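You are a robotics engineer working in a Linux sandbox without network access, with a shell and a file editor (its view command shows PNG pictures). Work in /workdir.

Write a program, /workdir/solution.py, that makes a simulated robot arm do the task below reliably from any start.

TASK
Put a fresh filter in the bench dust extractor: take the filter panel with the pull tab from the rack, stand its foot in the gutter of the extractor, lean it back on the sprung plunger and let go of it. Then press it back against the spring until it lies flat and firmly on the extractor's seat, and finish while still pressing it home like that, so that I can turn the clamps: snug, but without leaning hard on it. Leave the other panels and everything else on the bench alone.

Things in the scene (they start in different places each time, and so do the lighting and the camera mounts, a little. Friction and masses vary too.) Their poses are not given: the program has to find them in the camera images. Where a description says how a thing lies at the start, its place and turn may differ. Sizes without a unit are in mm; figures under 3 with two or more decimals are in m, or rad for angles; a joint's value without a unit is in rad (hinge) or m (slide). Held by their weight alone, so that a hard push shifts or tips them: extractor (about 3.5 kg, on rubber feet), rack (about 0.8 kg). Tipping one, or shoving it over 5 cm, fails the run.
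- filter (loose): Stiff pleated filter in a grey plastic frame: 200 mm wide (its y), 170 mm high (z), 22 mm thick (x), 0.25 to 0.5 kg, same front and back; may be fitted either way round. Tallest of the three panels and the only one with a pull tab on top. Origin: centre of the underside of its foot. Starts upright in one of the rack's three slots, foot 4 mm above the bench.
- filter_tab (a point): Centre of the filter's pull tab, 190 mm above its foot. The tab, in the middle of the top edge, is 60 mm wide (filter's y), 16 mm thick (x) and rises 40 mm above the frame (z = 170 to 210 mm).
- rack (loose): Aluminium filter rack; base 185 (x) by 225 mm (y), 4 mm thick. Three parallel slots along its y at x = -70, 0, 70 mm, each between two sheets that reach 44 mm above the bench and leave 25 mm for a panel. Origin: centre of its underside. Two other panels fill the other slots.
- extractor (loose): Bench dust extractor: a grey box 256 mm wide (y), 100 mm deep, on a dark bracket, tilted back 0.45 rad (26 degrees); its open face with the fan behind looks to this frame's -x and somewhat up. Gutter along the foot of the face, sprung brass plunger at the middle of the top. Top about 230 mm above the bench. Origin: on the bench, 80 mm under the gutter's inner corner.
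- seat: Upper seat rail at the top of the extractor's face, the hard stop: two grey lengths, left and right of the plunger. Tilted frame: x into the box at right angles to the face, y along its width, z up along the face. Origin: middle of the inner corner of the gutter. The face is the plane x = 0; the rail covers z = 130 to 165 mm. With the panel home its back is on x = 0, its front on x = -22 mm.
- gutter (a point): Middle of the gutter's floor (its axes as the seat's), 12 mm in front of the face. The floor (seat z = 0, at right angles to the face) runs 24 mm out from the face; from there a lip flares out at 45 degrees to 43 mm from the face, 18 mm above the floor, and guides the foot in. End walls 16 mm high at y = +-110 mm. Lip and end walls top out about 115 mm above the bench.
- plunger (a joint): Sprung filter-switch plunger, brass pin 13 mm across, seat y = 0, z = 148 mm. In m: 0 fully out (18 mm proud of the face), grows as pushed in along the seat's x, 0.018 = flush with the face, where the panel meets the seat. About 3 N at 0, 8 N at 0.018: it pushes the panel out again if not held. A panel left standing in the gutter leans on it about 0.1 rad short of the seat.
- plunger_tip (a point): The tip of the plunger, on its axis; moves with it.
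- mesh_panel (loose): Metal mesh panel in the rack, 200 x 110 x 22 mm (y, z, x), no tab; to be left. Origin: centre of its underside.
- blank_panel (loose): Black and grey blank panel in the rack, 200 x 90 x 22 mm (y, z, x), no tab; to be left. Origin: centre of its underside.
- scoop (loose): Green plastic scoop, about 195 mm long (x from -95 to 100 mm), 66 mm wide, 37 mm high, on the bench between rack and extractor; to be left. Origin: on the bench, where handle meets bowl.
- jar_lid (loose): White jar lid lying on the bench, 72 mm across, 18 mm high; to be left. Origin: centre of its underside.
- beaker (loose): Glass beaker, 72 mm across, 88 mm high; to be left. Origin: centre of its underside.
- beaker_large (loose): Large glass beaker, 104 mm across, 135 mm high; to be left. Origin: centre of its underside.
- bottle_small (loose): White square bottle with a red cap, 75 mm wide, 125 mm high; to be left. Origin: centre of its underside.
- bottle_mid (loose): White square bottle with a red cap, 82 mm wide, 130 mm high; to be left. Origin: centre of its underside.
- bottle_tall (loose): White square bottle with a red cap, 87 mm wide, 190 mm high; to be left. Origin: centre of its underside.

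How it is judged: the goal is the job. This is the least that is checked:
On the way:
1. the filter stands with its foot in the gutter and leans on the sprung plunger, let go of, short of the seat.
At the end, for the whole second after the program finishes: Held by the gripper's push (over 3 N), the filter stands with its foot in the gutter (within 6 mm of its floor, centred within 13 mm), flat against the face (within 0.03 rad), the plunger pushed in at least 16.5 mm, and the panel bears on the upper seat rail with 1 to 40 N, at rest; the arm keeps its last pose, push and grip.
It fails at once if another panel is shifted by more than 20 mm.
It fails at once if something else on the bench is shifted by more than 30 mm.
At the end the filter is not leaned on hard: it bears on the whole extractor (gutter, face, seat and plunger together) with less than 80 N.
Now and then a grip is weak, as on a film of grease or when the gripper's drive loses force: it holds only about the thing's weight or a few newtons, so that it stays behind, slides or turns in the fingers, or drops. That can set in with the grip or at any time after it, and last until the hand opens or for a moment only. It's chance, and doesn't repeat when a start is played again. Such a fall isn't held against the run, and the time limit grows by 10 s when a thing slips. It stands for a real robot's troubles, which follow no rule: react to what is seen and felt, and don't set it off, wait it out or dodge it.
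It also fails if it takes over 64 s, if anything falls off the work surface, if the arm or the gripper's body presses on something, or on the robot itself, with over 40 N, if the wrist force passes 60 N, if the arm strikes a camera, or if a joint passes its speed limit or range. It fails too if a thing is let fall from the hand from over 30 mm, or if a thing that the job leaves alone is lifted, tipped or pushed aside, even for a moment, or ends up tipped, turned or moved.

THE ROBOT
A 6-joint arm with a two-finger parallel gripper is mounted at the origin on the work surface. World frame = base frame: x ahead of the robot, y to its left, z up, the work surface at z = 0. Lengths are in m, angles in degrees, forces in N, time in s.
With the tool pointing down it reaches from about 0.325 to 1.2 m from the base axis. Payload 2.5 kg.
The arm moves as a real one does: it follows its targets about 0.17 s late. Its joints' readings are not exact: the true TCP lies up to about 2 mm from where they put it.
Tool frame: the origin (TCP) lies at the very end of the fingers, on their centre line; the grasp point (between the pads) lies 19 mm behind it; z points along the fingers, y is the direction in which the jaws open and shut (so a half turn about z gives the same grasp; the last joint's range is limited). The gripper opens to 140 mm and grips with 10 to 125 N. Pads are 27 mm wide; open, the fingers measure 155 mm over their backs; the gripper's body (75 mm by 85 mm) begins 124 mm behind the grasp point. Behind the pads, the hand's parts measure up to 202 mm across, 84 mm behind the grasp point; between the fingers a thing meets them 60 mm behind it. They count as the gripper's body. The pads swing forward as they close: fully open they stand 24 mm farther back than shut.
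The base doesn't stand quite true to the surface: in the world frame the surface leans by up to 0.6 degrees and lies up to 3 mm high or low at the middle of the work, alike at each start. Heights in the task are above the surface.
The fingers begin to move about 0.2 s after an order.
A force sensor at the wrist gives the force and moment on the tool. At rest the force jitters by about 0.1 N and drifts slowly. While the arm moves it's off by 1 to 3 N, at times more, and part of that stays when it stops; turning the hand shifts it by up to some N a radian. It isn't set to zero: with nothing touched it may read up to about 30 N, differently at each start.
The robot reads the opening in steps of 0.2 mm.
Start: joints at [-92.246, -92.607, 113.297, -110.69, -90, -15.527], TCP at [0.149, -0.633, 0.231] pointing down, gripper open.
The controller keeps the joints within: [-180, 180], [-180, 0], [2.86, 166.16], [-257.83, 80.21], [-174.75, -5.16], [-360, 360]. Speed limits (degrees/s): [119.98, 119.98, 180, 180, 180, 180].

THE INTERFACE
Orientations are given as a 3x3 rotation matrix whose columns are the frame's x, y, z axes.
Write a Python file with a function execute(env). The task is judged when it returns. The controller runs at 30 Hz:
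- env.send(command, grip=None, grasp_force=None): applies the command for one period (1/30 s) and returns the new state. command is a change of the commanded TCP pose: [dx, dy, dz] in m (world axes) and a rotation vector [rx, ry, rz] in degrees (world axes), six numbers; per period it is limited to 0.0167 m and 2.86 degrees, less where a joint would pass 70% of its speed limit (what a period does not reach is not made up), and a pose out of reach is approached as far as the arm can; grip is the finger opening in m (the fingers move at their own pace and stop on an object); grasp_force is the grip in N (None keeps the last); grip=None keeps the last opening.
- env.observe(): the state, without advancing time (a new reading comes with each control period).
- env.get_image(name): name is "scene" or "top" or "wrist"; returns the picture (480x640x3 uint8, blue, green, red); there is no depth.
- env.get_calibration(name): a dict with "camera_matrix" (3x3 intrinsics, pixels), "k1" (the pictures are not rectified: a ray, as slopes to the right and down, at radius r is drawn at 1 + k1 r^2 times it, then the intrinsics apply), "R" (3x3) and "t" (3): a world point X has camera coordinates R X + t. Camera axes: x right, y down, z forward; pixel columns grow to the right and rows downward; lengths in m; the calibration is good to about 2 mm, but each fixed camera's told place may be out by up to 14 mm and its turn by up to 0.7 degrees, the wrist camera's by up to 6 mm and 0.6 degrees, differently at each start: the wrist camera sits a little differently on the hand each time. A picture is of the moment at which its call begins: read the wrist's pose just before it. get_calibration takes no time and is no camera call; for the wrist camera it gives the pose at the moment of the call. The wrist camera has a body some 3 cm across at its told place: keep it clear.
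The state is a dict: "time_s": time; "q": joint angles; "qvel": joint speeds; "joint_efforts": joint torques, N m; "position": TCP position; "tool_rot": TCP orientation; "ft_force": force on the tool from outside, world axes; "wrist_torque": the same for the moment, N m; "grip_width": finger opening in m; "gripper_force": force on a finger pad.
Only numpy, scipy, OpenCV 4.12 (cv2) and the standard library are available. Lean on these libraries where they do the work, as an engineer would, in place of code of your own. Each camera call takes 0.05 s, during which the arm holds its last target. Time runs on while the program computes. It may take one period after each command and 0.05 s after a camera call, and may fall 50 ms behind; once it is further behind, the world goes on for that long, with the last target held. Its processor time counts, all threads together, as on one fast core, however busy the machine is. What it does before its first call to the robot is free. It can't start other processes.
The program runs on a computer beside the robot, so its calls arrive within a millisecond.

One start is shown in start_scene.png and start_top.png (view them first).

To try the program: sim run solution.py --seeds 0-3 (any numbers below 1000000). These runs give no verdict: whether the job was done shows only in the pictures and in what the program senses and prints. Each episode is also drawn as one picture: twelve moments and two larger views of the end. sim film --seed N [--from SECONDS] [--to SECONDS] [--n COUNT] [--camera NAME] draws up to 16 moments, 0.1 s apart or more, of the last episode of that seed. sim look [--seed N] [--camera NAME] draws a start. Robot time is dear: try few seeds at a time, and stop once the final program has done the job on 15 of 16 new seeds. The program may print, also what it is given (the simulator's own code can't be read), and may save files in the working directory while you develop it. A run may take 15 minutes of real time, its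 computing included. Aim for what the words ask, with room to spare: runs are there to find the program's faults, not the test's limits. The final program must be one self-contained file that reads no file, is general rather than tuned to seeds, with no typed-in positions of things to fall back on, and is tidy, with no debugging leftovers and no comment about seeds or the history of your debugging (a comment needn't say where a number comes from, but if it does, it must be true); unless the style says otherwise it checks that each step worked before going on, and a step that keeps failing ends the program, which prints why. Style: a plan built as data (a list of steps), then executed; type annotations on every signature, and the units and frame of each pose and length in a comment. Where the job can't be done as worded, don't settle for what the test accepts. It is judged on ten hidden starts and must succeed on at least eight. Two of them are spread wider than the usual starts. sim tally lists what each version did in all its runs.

View /workdir/start_scene.png

View /workdir/start_top.png

```bash
cd /workdir; ls -la; sim --help; sim run --help; sim look --help; sim film --help; nproc; python3 -c "import scipy,numpy;print(scipy.__version__,numpy.__version__)"
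```

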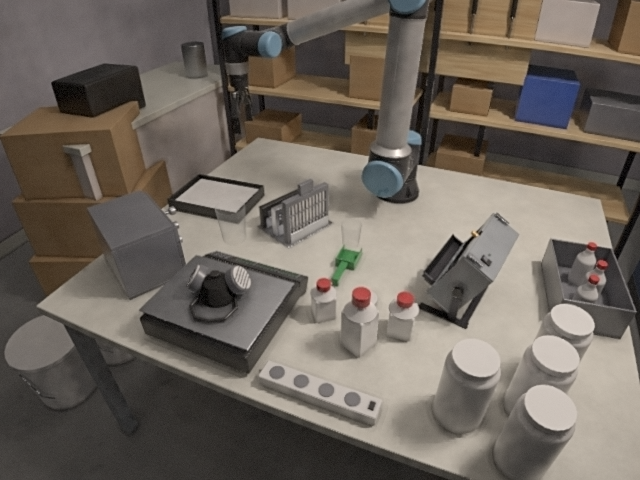

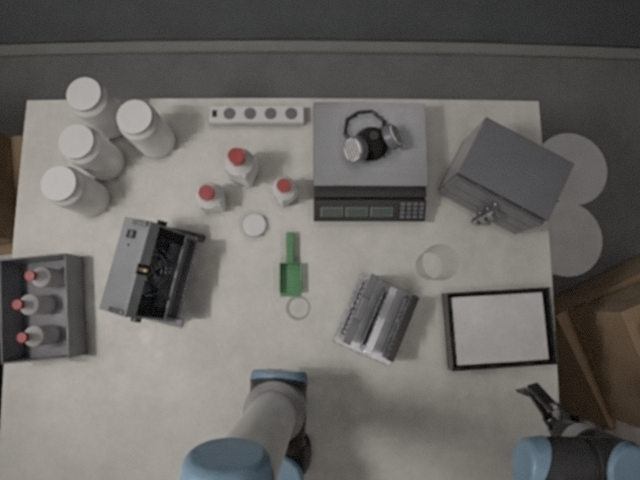

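```text
total 784
drwxr-xr-x  3 agent agent   4096 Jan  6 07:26 .
drwxr-xr-x 23 root  root    4096 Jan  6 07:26 ..
drwxr-xr-x  2 agent agent   4096 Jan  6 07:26 pics
-rw-r--r--  1 agent agent 420083 Jan  1  1970 start_scene.png
-rw-r--r--  1 agent agent 365609 Jan  1  1970 start_top.png
usage: sim [-h] {run,look,film,tally} ...

positional arguments:
  {run,look,film,tally}

options:
  -h, --help            show this help message and exit
usage: sim run [-h] [--seeds SEEDS] [--film] program

positional arguments:
  program

options:
  -h, --help     show this help message and exit
  --seeds SEEDS
  --film
usage: sim look [-h] [--seed SEED] [--camera CAMERA]

options:
  -h, --help       show this help message and exit
  --seed SEED
  --camera CAMERA
usage: sim film [-h] [--seed SEED] [--from START] [--to STOP] [--n N]
                [--camera CAMERA]

options:
  -h, --help       show this help message and exit
  --seed SEED
  --from START
  --to STOP
  --n N
  --camera CAMERA
4
1.16.1 2.3.5
```

```bash
cd /workdir; ls pics; for s in 0 1 2 3 4 5; do sim look --seed $s --camera top; done; sim look --seed 0 --camera wrist; sim look --seed 0; ls pics; sim tally
```

```text
picture: /workdir/pics/look_1.png
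picture: /workdir/pics/look_2.png
picture: /workdir/pics/look_3.png
picture: /workdir/pics/look_4.png
picture: /workdir/pics/look_5.png
picture: /workdir/pics/look_6.png
picture: /workdir/pics/look_7.png
picture: /workdir/pics/look_8.png
look_1.png
look_2.png
look_3.png
look_4.png
look_5.png
look_6.png
look_7.png
look_8.png
no runs yet
```

```bash
cd /workdir; python3 -c "
import cv2,numpy as np
im=[cv2.imread(f'pics/look_{i}.png') for i in range(1,9)]
print([i.shape for i in im])
cv2.imwrite('m.png',np.vstack([np.hstack(im[0:3]),np.hstack(im[3:6])]))"
```

View /workdir/m.png

View /workdir/pics/look_7.png

```text
[(480, 640, 3), (480, 640, 3), (480, 640, 3), (480, 640, 3), (480, 640, 3), (480, 640, 3), (480, 640, 3), (480, 640, 3)]
```

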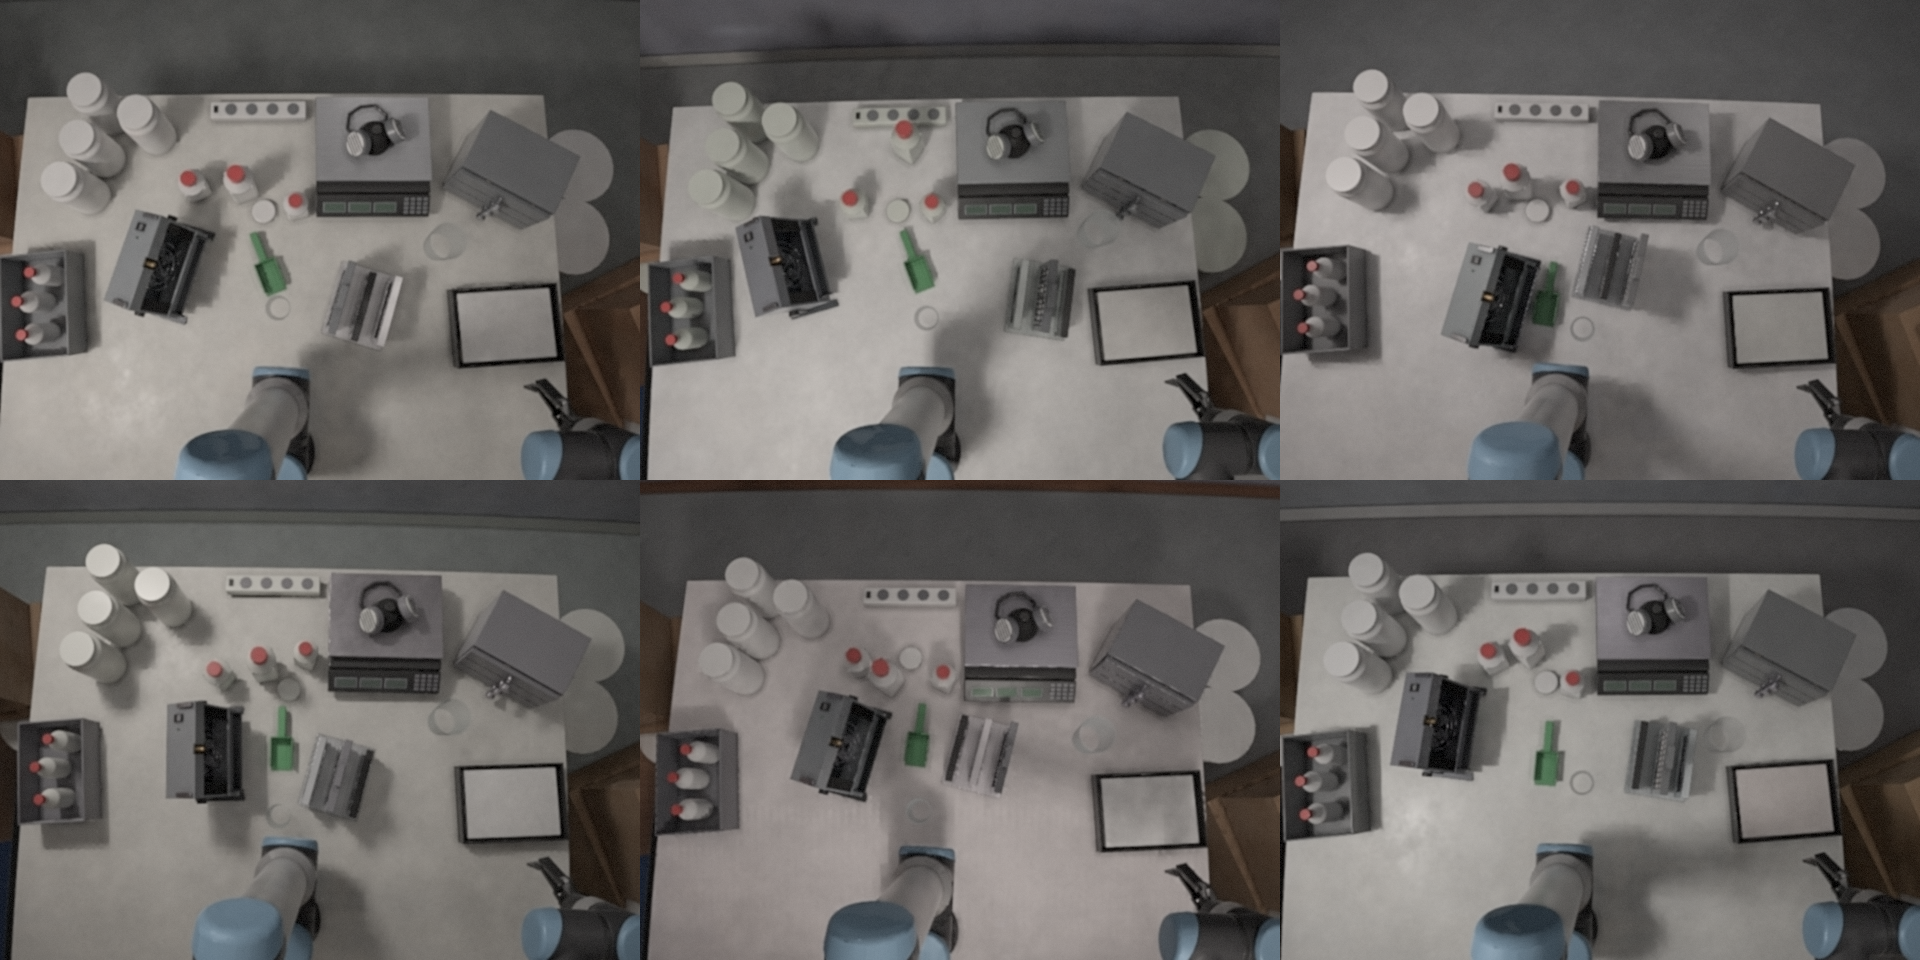

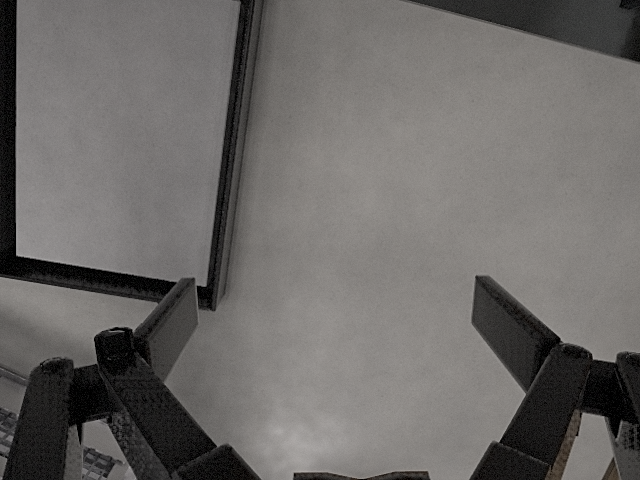

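```bash
cd /workdir; mkdir -p dev data; cat > dev/p0.py <<'E'
import numpy as np, cv2, pickle, time
np.set_printoptions(precision=4,suppress=True)
def execute(env):
    s=env.observe(); print(s)
    for n in ['scene','top','wrist']:
        c=env.get_calibration(n); print(n,c, 'centre',-np.array(c['R']).T@np.array(c['t']))
    c=env.get_calibration('wrist'); R=np.array(s['tool_rot'])
    print('cam in tool',R.T@np.array(c['R']).T, R.T@(-np.array(c['R']).T@np.array(c['t'])-s['position']))
E
sim run dev/p0.py --seeds 0; sim tally
```

```text
seed 0: ran (1.3 s)
  peaks (forces smoothed over 0.04 s; joint_speed as a share of its limit): {'wrist_N': 0.03, 'joint_speed': 0.0}
  printed:
    {'time_s': 0.0, 'q': array([ -92.2474,  -92.6078,  113.2989, -110.6893,  -90.0003,  -15.5302]), 'qvel': array([ 0.0565, -0.0233, -0.0788, -0.06  , -0.0968, -0.01  ]), 'joint_efforts': array([  0.3134, -40.3297, -44.6574,  -4.276 ,  -0.0017,   0.0083]), 'position': array([ 0.1493, -0.6326,  0.2312]), 'tool_rot': array([[ 0.2298, -0.9732, -0.    ],
           [-0.9732, -0.2298,  0.    ],
           [-0.    , -0.    , -1.    ]]), 'ft_force': array([  3.8982,   7.5762, -12.6955]), 'wrist_torque': array([ 0.2648, -0.0132,  0.0743]), 'gripper_force': 0.0, 'grip_width': 0.13991900000000002}
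    scene {'camera_matrix': array([[426.8878,   0.    , 324.7868],
           [  0.    , 426.8878, 234.1123],
           [  0.    ,   0.    ,   1.    ]]), 'k1': -0.10348097656860648, 'R': array([[-0.3689,  0.9294,  0.013 ],
           [ 0.5422,  0.2266, -0.8091],
           [-0.7549, -0.2914, -0.5875]]), 't': array([ 0.2849, -0.1776,  1.8192])} centre [1.5748 0.3057 0.9213]
    top {'camera_matrix': array([[461.054 ,   0.    , 315.6601],
           [  0.    , 461.054 , 241.908 ],
           [  0.    ,   0.    ,   1.    ]]), 'k1': -0.05624113314571329, 'R': array([[-0.013 , -0.9999,  0.0035],
           [-0.9904,  0.0124, -0.138 ],
           [ 0.1379, -0.0053, -0.9904]]), 't': array([-0.0908,  0.6163,  1.3273])} centre [ 0.4262 -0.0914  1.4   ]
    wrist {'camera_matrix': array([[420.3951,   0.    , 317.9385],
           [  0.    , 420.3951, 231.0485],
           [  0.    ,   0.    ,   1.    ]]), 'k1': -0.017003487067880997, 'R': array([[-0.9732, -0.2301, -0.001 ],
           [-0.223 ,  0.9422,  0.2502],
           [-0.0566,  0.2437, -0.9682]]), 't': array([0.0068, 0.5983, 0.6238])} centre [ 0.1753 -0.7142  0.4543]
    cam in tool [[ 0.0003 -0.9682 -0.2501]
     [ 1.      0.0006 -0.0009]
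     [ 0.001  -0.2501  0.9682]] [ 0.0854 -0.0066 -0.2231]
1 run
version 1, dev/p0.py: 1 runs, on seeds 0; peak wrist force 0 N, highest fall 0 mm, largest shift of a thing to be left alone 0 mm
The program as it stands hasn't run.
```

```bash
cd /workdir; cat > dev/p1.py <<'E'
import numpy as np, cv2, pickle, time
from scipy.spatial.transform import Rotation as Ro
np.set_printoptions(precision=4,suppress=True)
def back(c,uv,z):
    K=c['camera_matrix'];p=cv2.undistortPoints(np.array([[uv]],float),K,np.array([c['k1'],0,0,0.]))[0,0]
    d=c['R'].T@np.r_[p,1];o=-c['R'].T@c['t'];return o+d*(z-o[2])/d[2]
def execute(env):
    s=env.observe(); P=[s['position'].copy(),s['tool_rot'].copy()]; shots=[]
    def shot(n):
        s=env.observe();c=env.get_calibration(n);shots.append((n,s,c,env.get_image(n)))
    def go(p,R,grip=None):
        d=p-P[0];r=Ro.from_matrix(R@P[1].T).as_rotvec(degrees=True)
        n=int(30*max(np.linalg.norm(d)/0.2,np.linalg.norm(r)/35,0.5));u=np.linspace(0,1,n+1);u=np.diff(u*u*(3-2*u))
        for k in u: env.send(np.r_[d*k,r*k],grip)
        for k in range(15): s=env.send(np.zeros(6))
        P[:]=p,R; print(round(s['time_s'],1),s['position']-p,s['q'],s['ft_force'])
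    def down(yaw,tilt=0,pitch=0): return (Ro.from_euler('ZXY',[yaw,tilt,pitch],degrees=True)).as_matrix()@np.diag([1,-1,-1.])
    shot('top');shot('scene');c=env.get_calibration('top')
    rack=back(c,(362,303),0.05);pl=back(c,(150,262),0.21);print(rack,pl)
    go(np.r_[P[0][:2],0.35],P[1])
    def look(t,R,d):
        cam=t-R@np.array([-0.25,0,0.968])*d
        go(cam-R@np.array([0.085,0,-0.223]),R);shot('wrist')
    t=np.r_[rack[:2],0.12]
    look(t,down(-15),0.45)
    look(t,down(-15,25),0.45)
    look(t,down(-15,-30),0.45)
    look(t,down(-15,0,14),0.45)
    look(t,down(-15,0,-14),0.45)
    t=pl+[0,-0.03,-0.06]
    look(t,down(-15),0.45)
    look(t,down(-15,20),0.40)
    look(t,down(-15,45),0.40)
    look(t,down(-15,45,20),0.40)
    look(t,down(-15,-15),0.42)
    pickle.dump(shots,open('data/p1.pkl','wb'))
E
sim run dev/p1.py --seeds 0; python3 -c "
import cv2,numpy as np,pickle
s=pickle.load(open('data/p1.pkl','rb'))
im=[x[3] for x in s]
cv2.imwrite('m.png',np.vstack([np.hstack(im[2:5]),np.hstack(im[5:7]+[im[1]])]))
cv2.imwrite('m2.png',np.vstack([np.hstack(im[7:10]),np.hstack(im[10:12]+[im[0]])]))"
```

View /workdir/m.png

View /workdir/m2.png

```text
seed 0: ran (20.8 s)
  peaks (forces smoothed over 0.04 s; joint_speed as a share of its limit): {'wrist_N': 2.44, 'joint_speed': 0.45}
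  printed:
    [ 0.4331 -0.231   0.05  ] [0.5444 0.3347 0.21  ]
    1.2 [ 0.     -0.     -0.0001] [-92.2457 -95.5193 103.6549 -98.1389 -90.     -15.5277] [  3.9478   7.623  -12.9423]
    4.2 [-0. -0. -0.] [ -47.0339 -108.9885  115.7912  -96.803   -90.0005  -32.0283] [  1.6935   6.8379 -12.7309]
    5.4 [ 0. -0.  0.] [-66.3208 -97.6678 108.5814 -80.9255 -74.6943 -54.0289] [  1.8326   6.9749 -12.4401]
    7.5 [ 0. -0.  0.] [ -14.8432 -105.4585  121.2469 -105.6997 -119.9927    0.1794] [  1.8708   6.5923 -13.2368]
    9.0 [ 0.  0. -0.] [-40.2441 -94.7398 104.4373 -86.9987 -95.9291 -24.5808] [  1.8801   6.9342 -12.1773]
    10.4 [ 0. -0.  0.] [ -58.9119 -124.5557  127.0018 -102.6222  -80.3505  -43.0459] [  1.9795   6.7738 -13.1655]
    13.7 [ 0. -0.  0.] [ 11.8432 -96.2917 103.058  -96.7695 -90.0009  26.8485] [  1.6807   6.9432 -12.7437]
    14.8 [0.     0.     0.0001] [  -5.2576 -106.7458  120.1416 -106.9182  -70.3176   10.3592] [  1.9385   6.9544 -12.4487]
    16.0 [ 0. -0.  0.] [ -28.9802 -110.7084  131.7663  -97.4856  -46.6877  -19.3849] [  1.7291   6.9014 -12.0621]
    17.1 [ 0. -0.  0.] [-22.5918 -89.8993 114.1112 -81.5226 -52.1495 -27.4228] [  1.7723   6.3023 -11.3777]
    19.4 [-0. -0. -0.] [  22.3909  -86.2806   96.1628  -90.6427 -101.8615   38.3523] [  1.7072   6.8646 -12.9075]
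seed 0 drawn, picture: /workdir/pics/film_2_0.png
1 run
```

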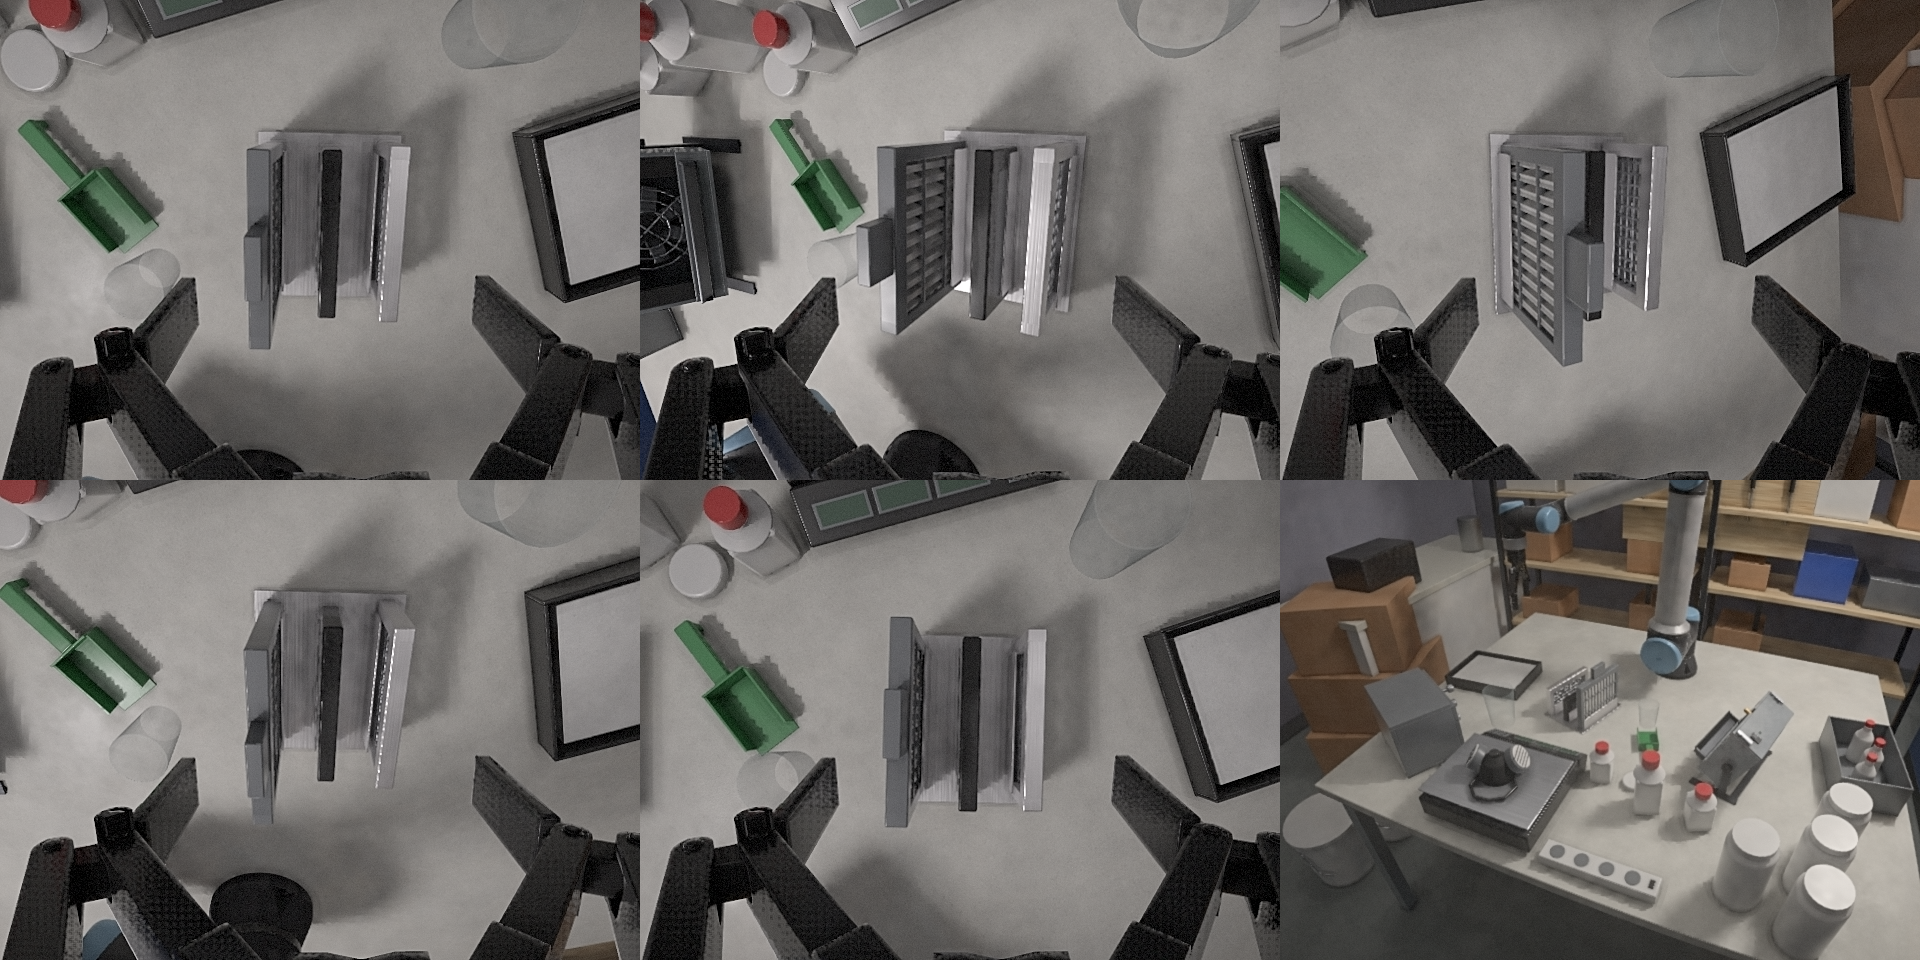

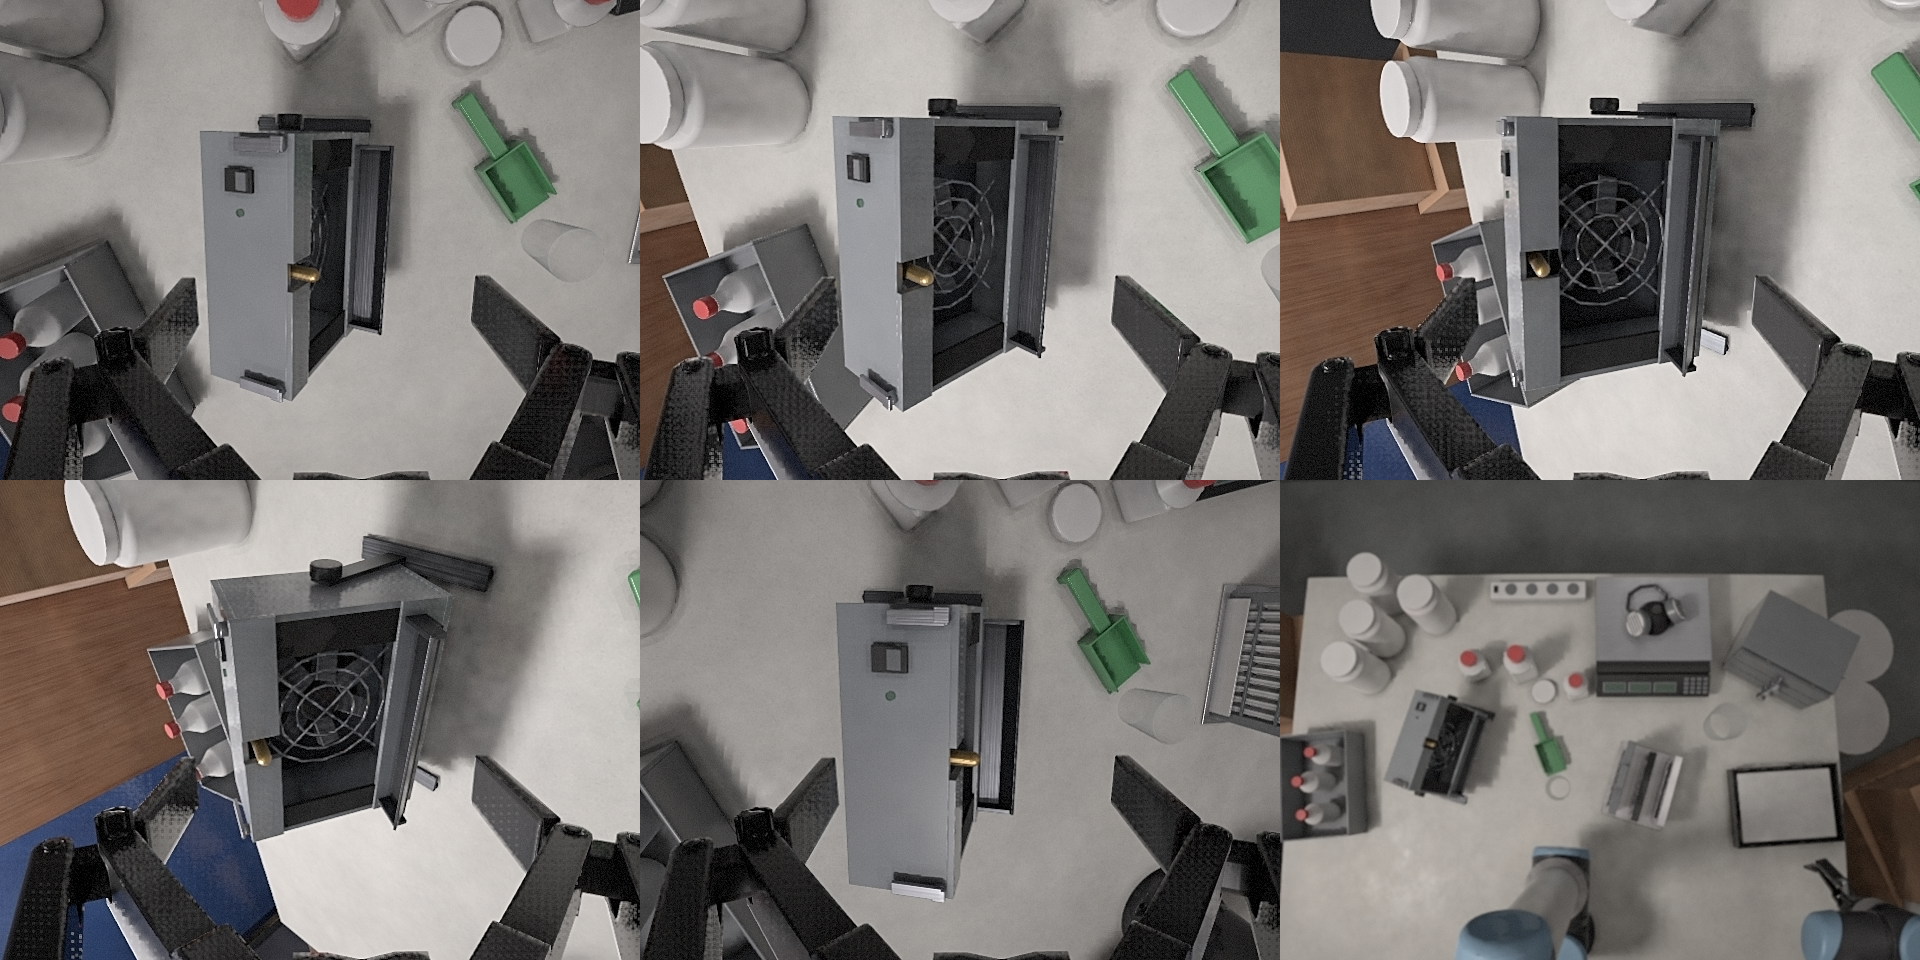

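```bash
cd /workdir; python3 -c "
import cv2,numpy as np,pickle
s=pickle.load(open('data/p1.pkl','rb'))
im=[x[3] for x in s]
def z(i,x,y,w=330,h=330): return cv2.resize((255*(im[i][y:y+h,x:x+w]/255.)**0.7).astype('u1'),(990,990),interpolation=cv2.INTER_CUBIC)
cv2.imwrite('m.png',np.vstack([np.hstack([z(8,150,90),z(9,170,85)]),np.hstack([z(3,180,80),z(4,150,80)])]))"
```

View /workdir/m.png

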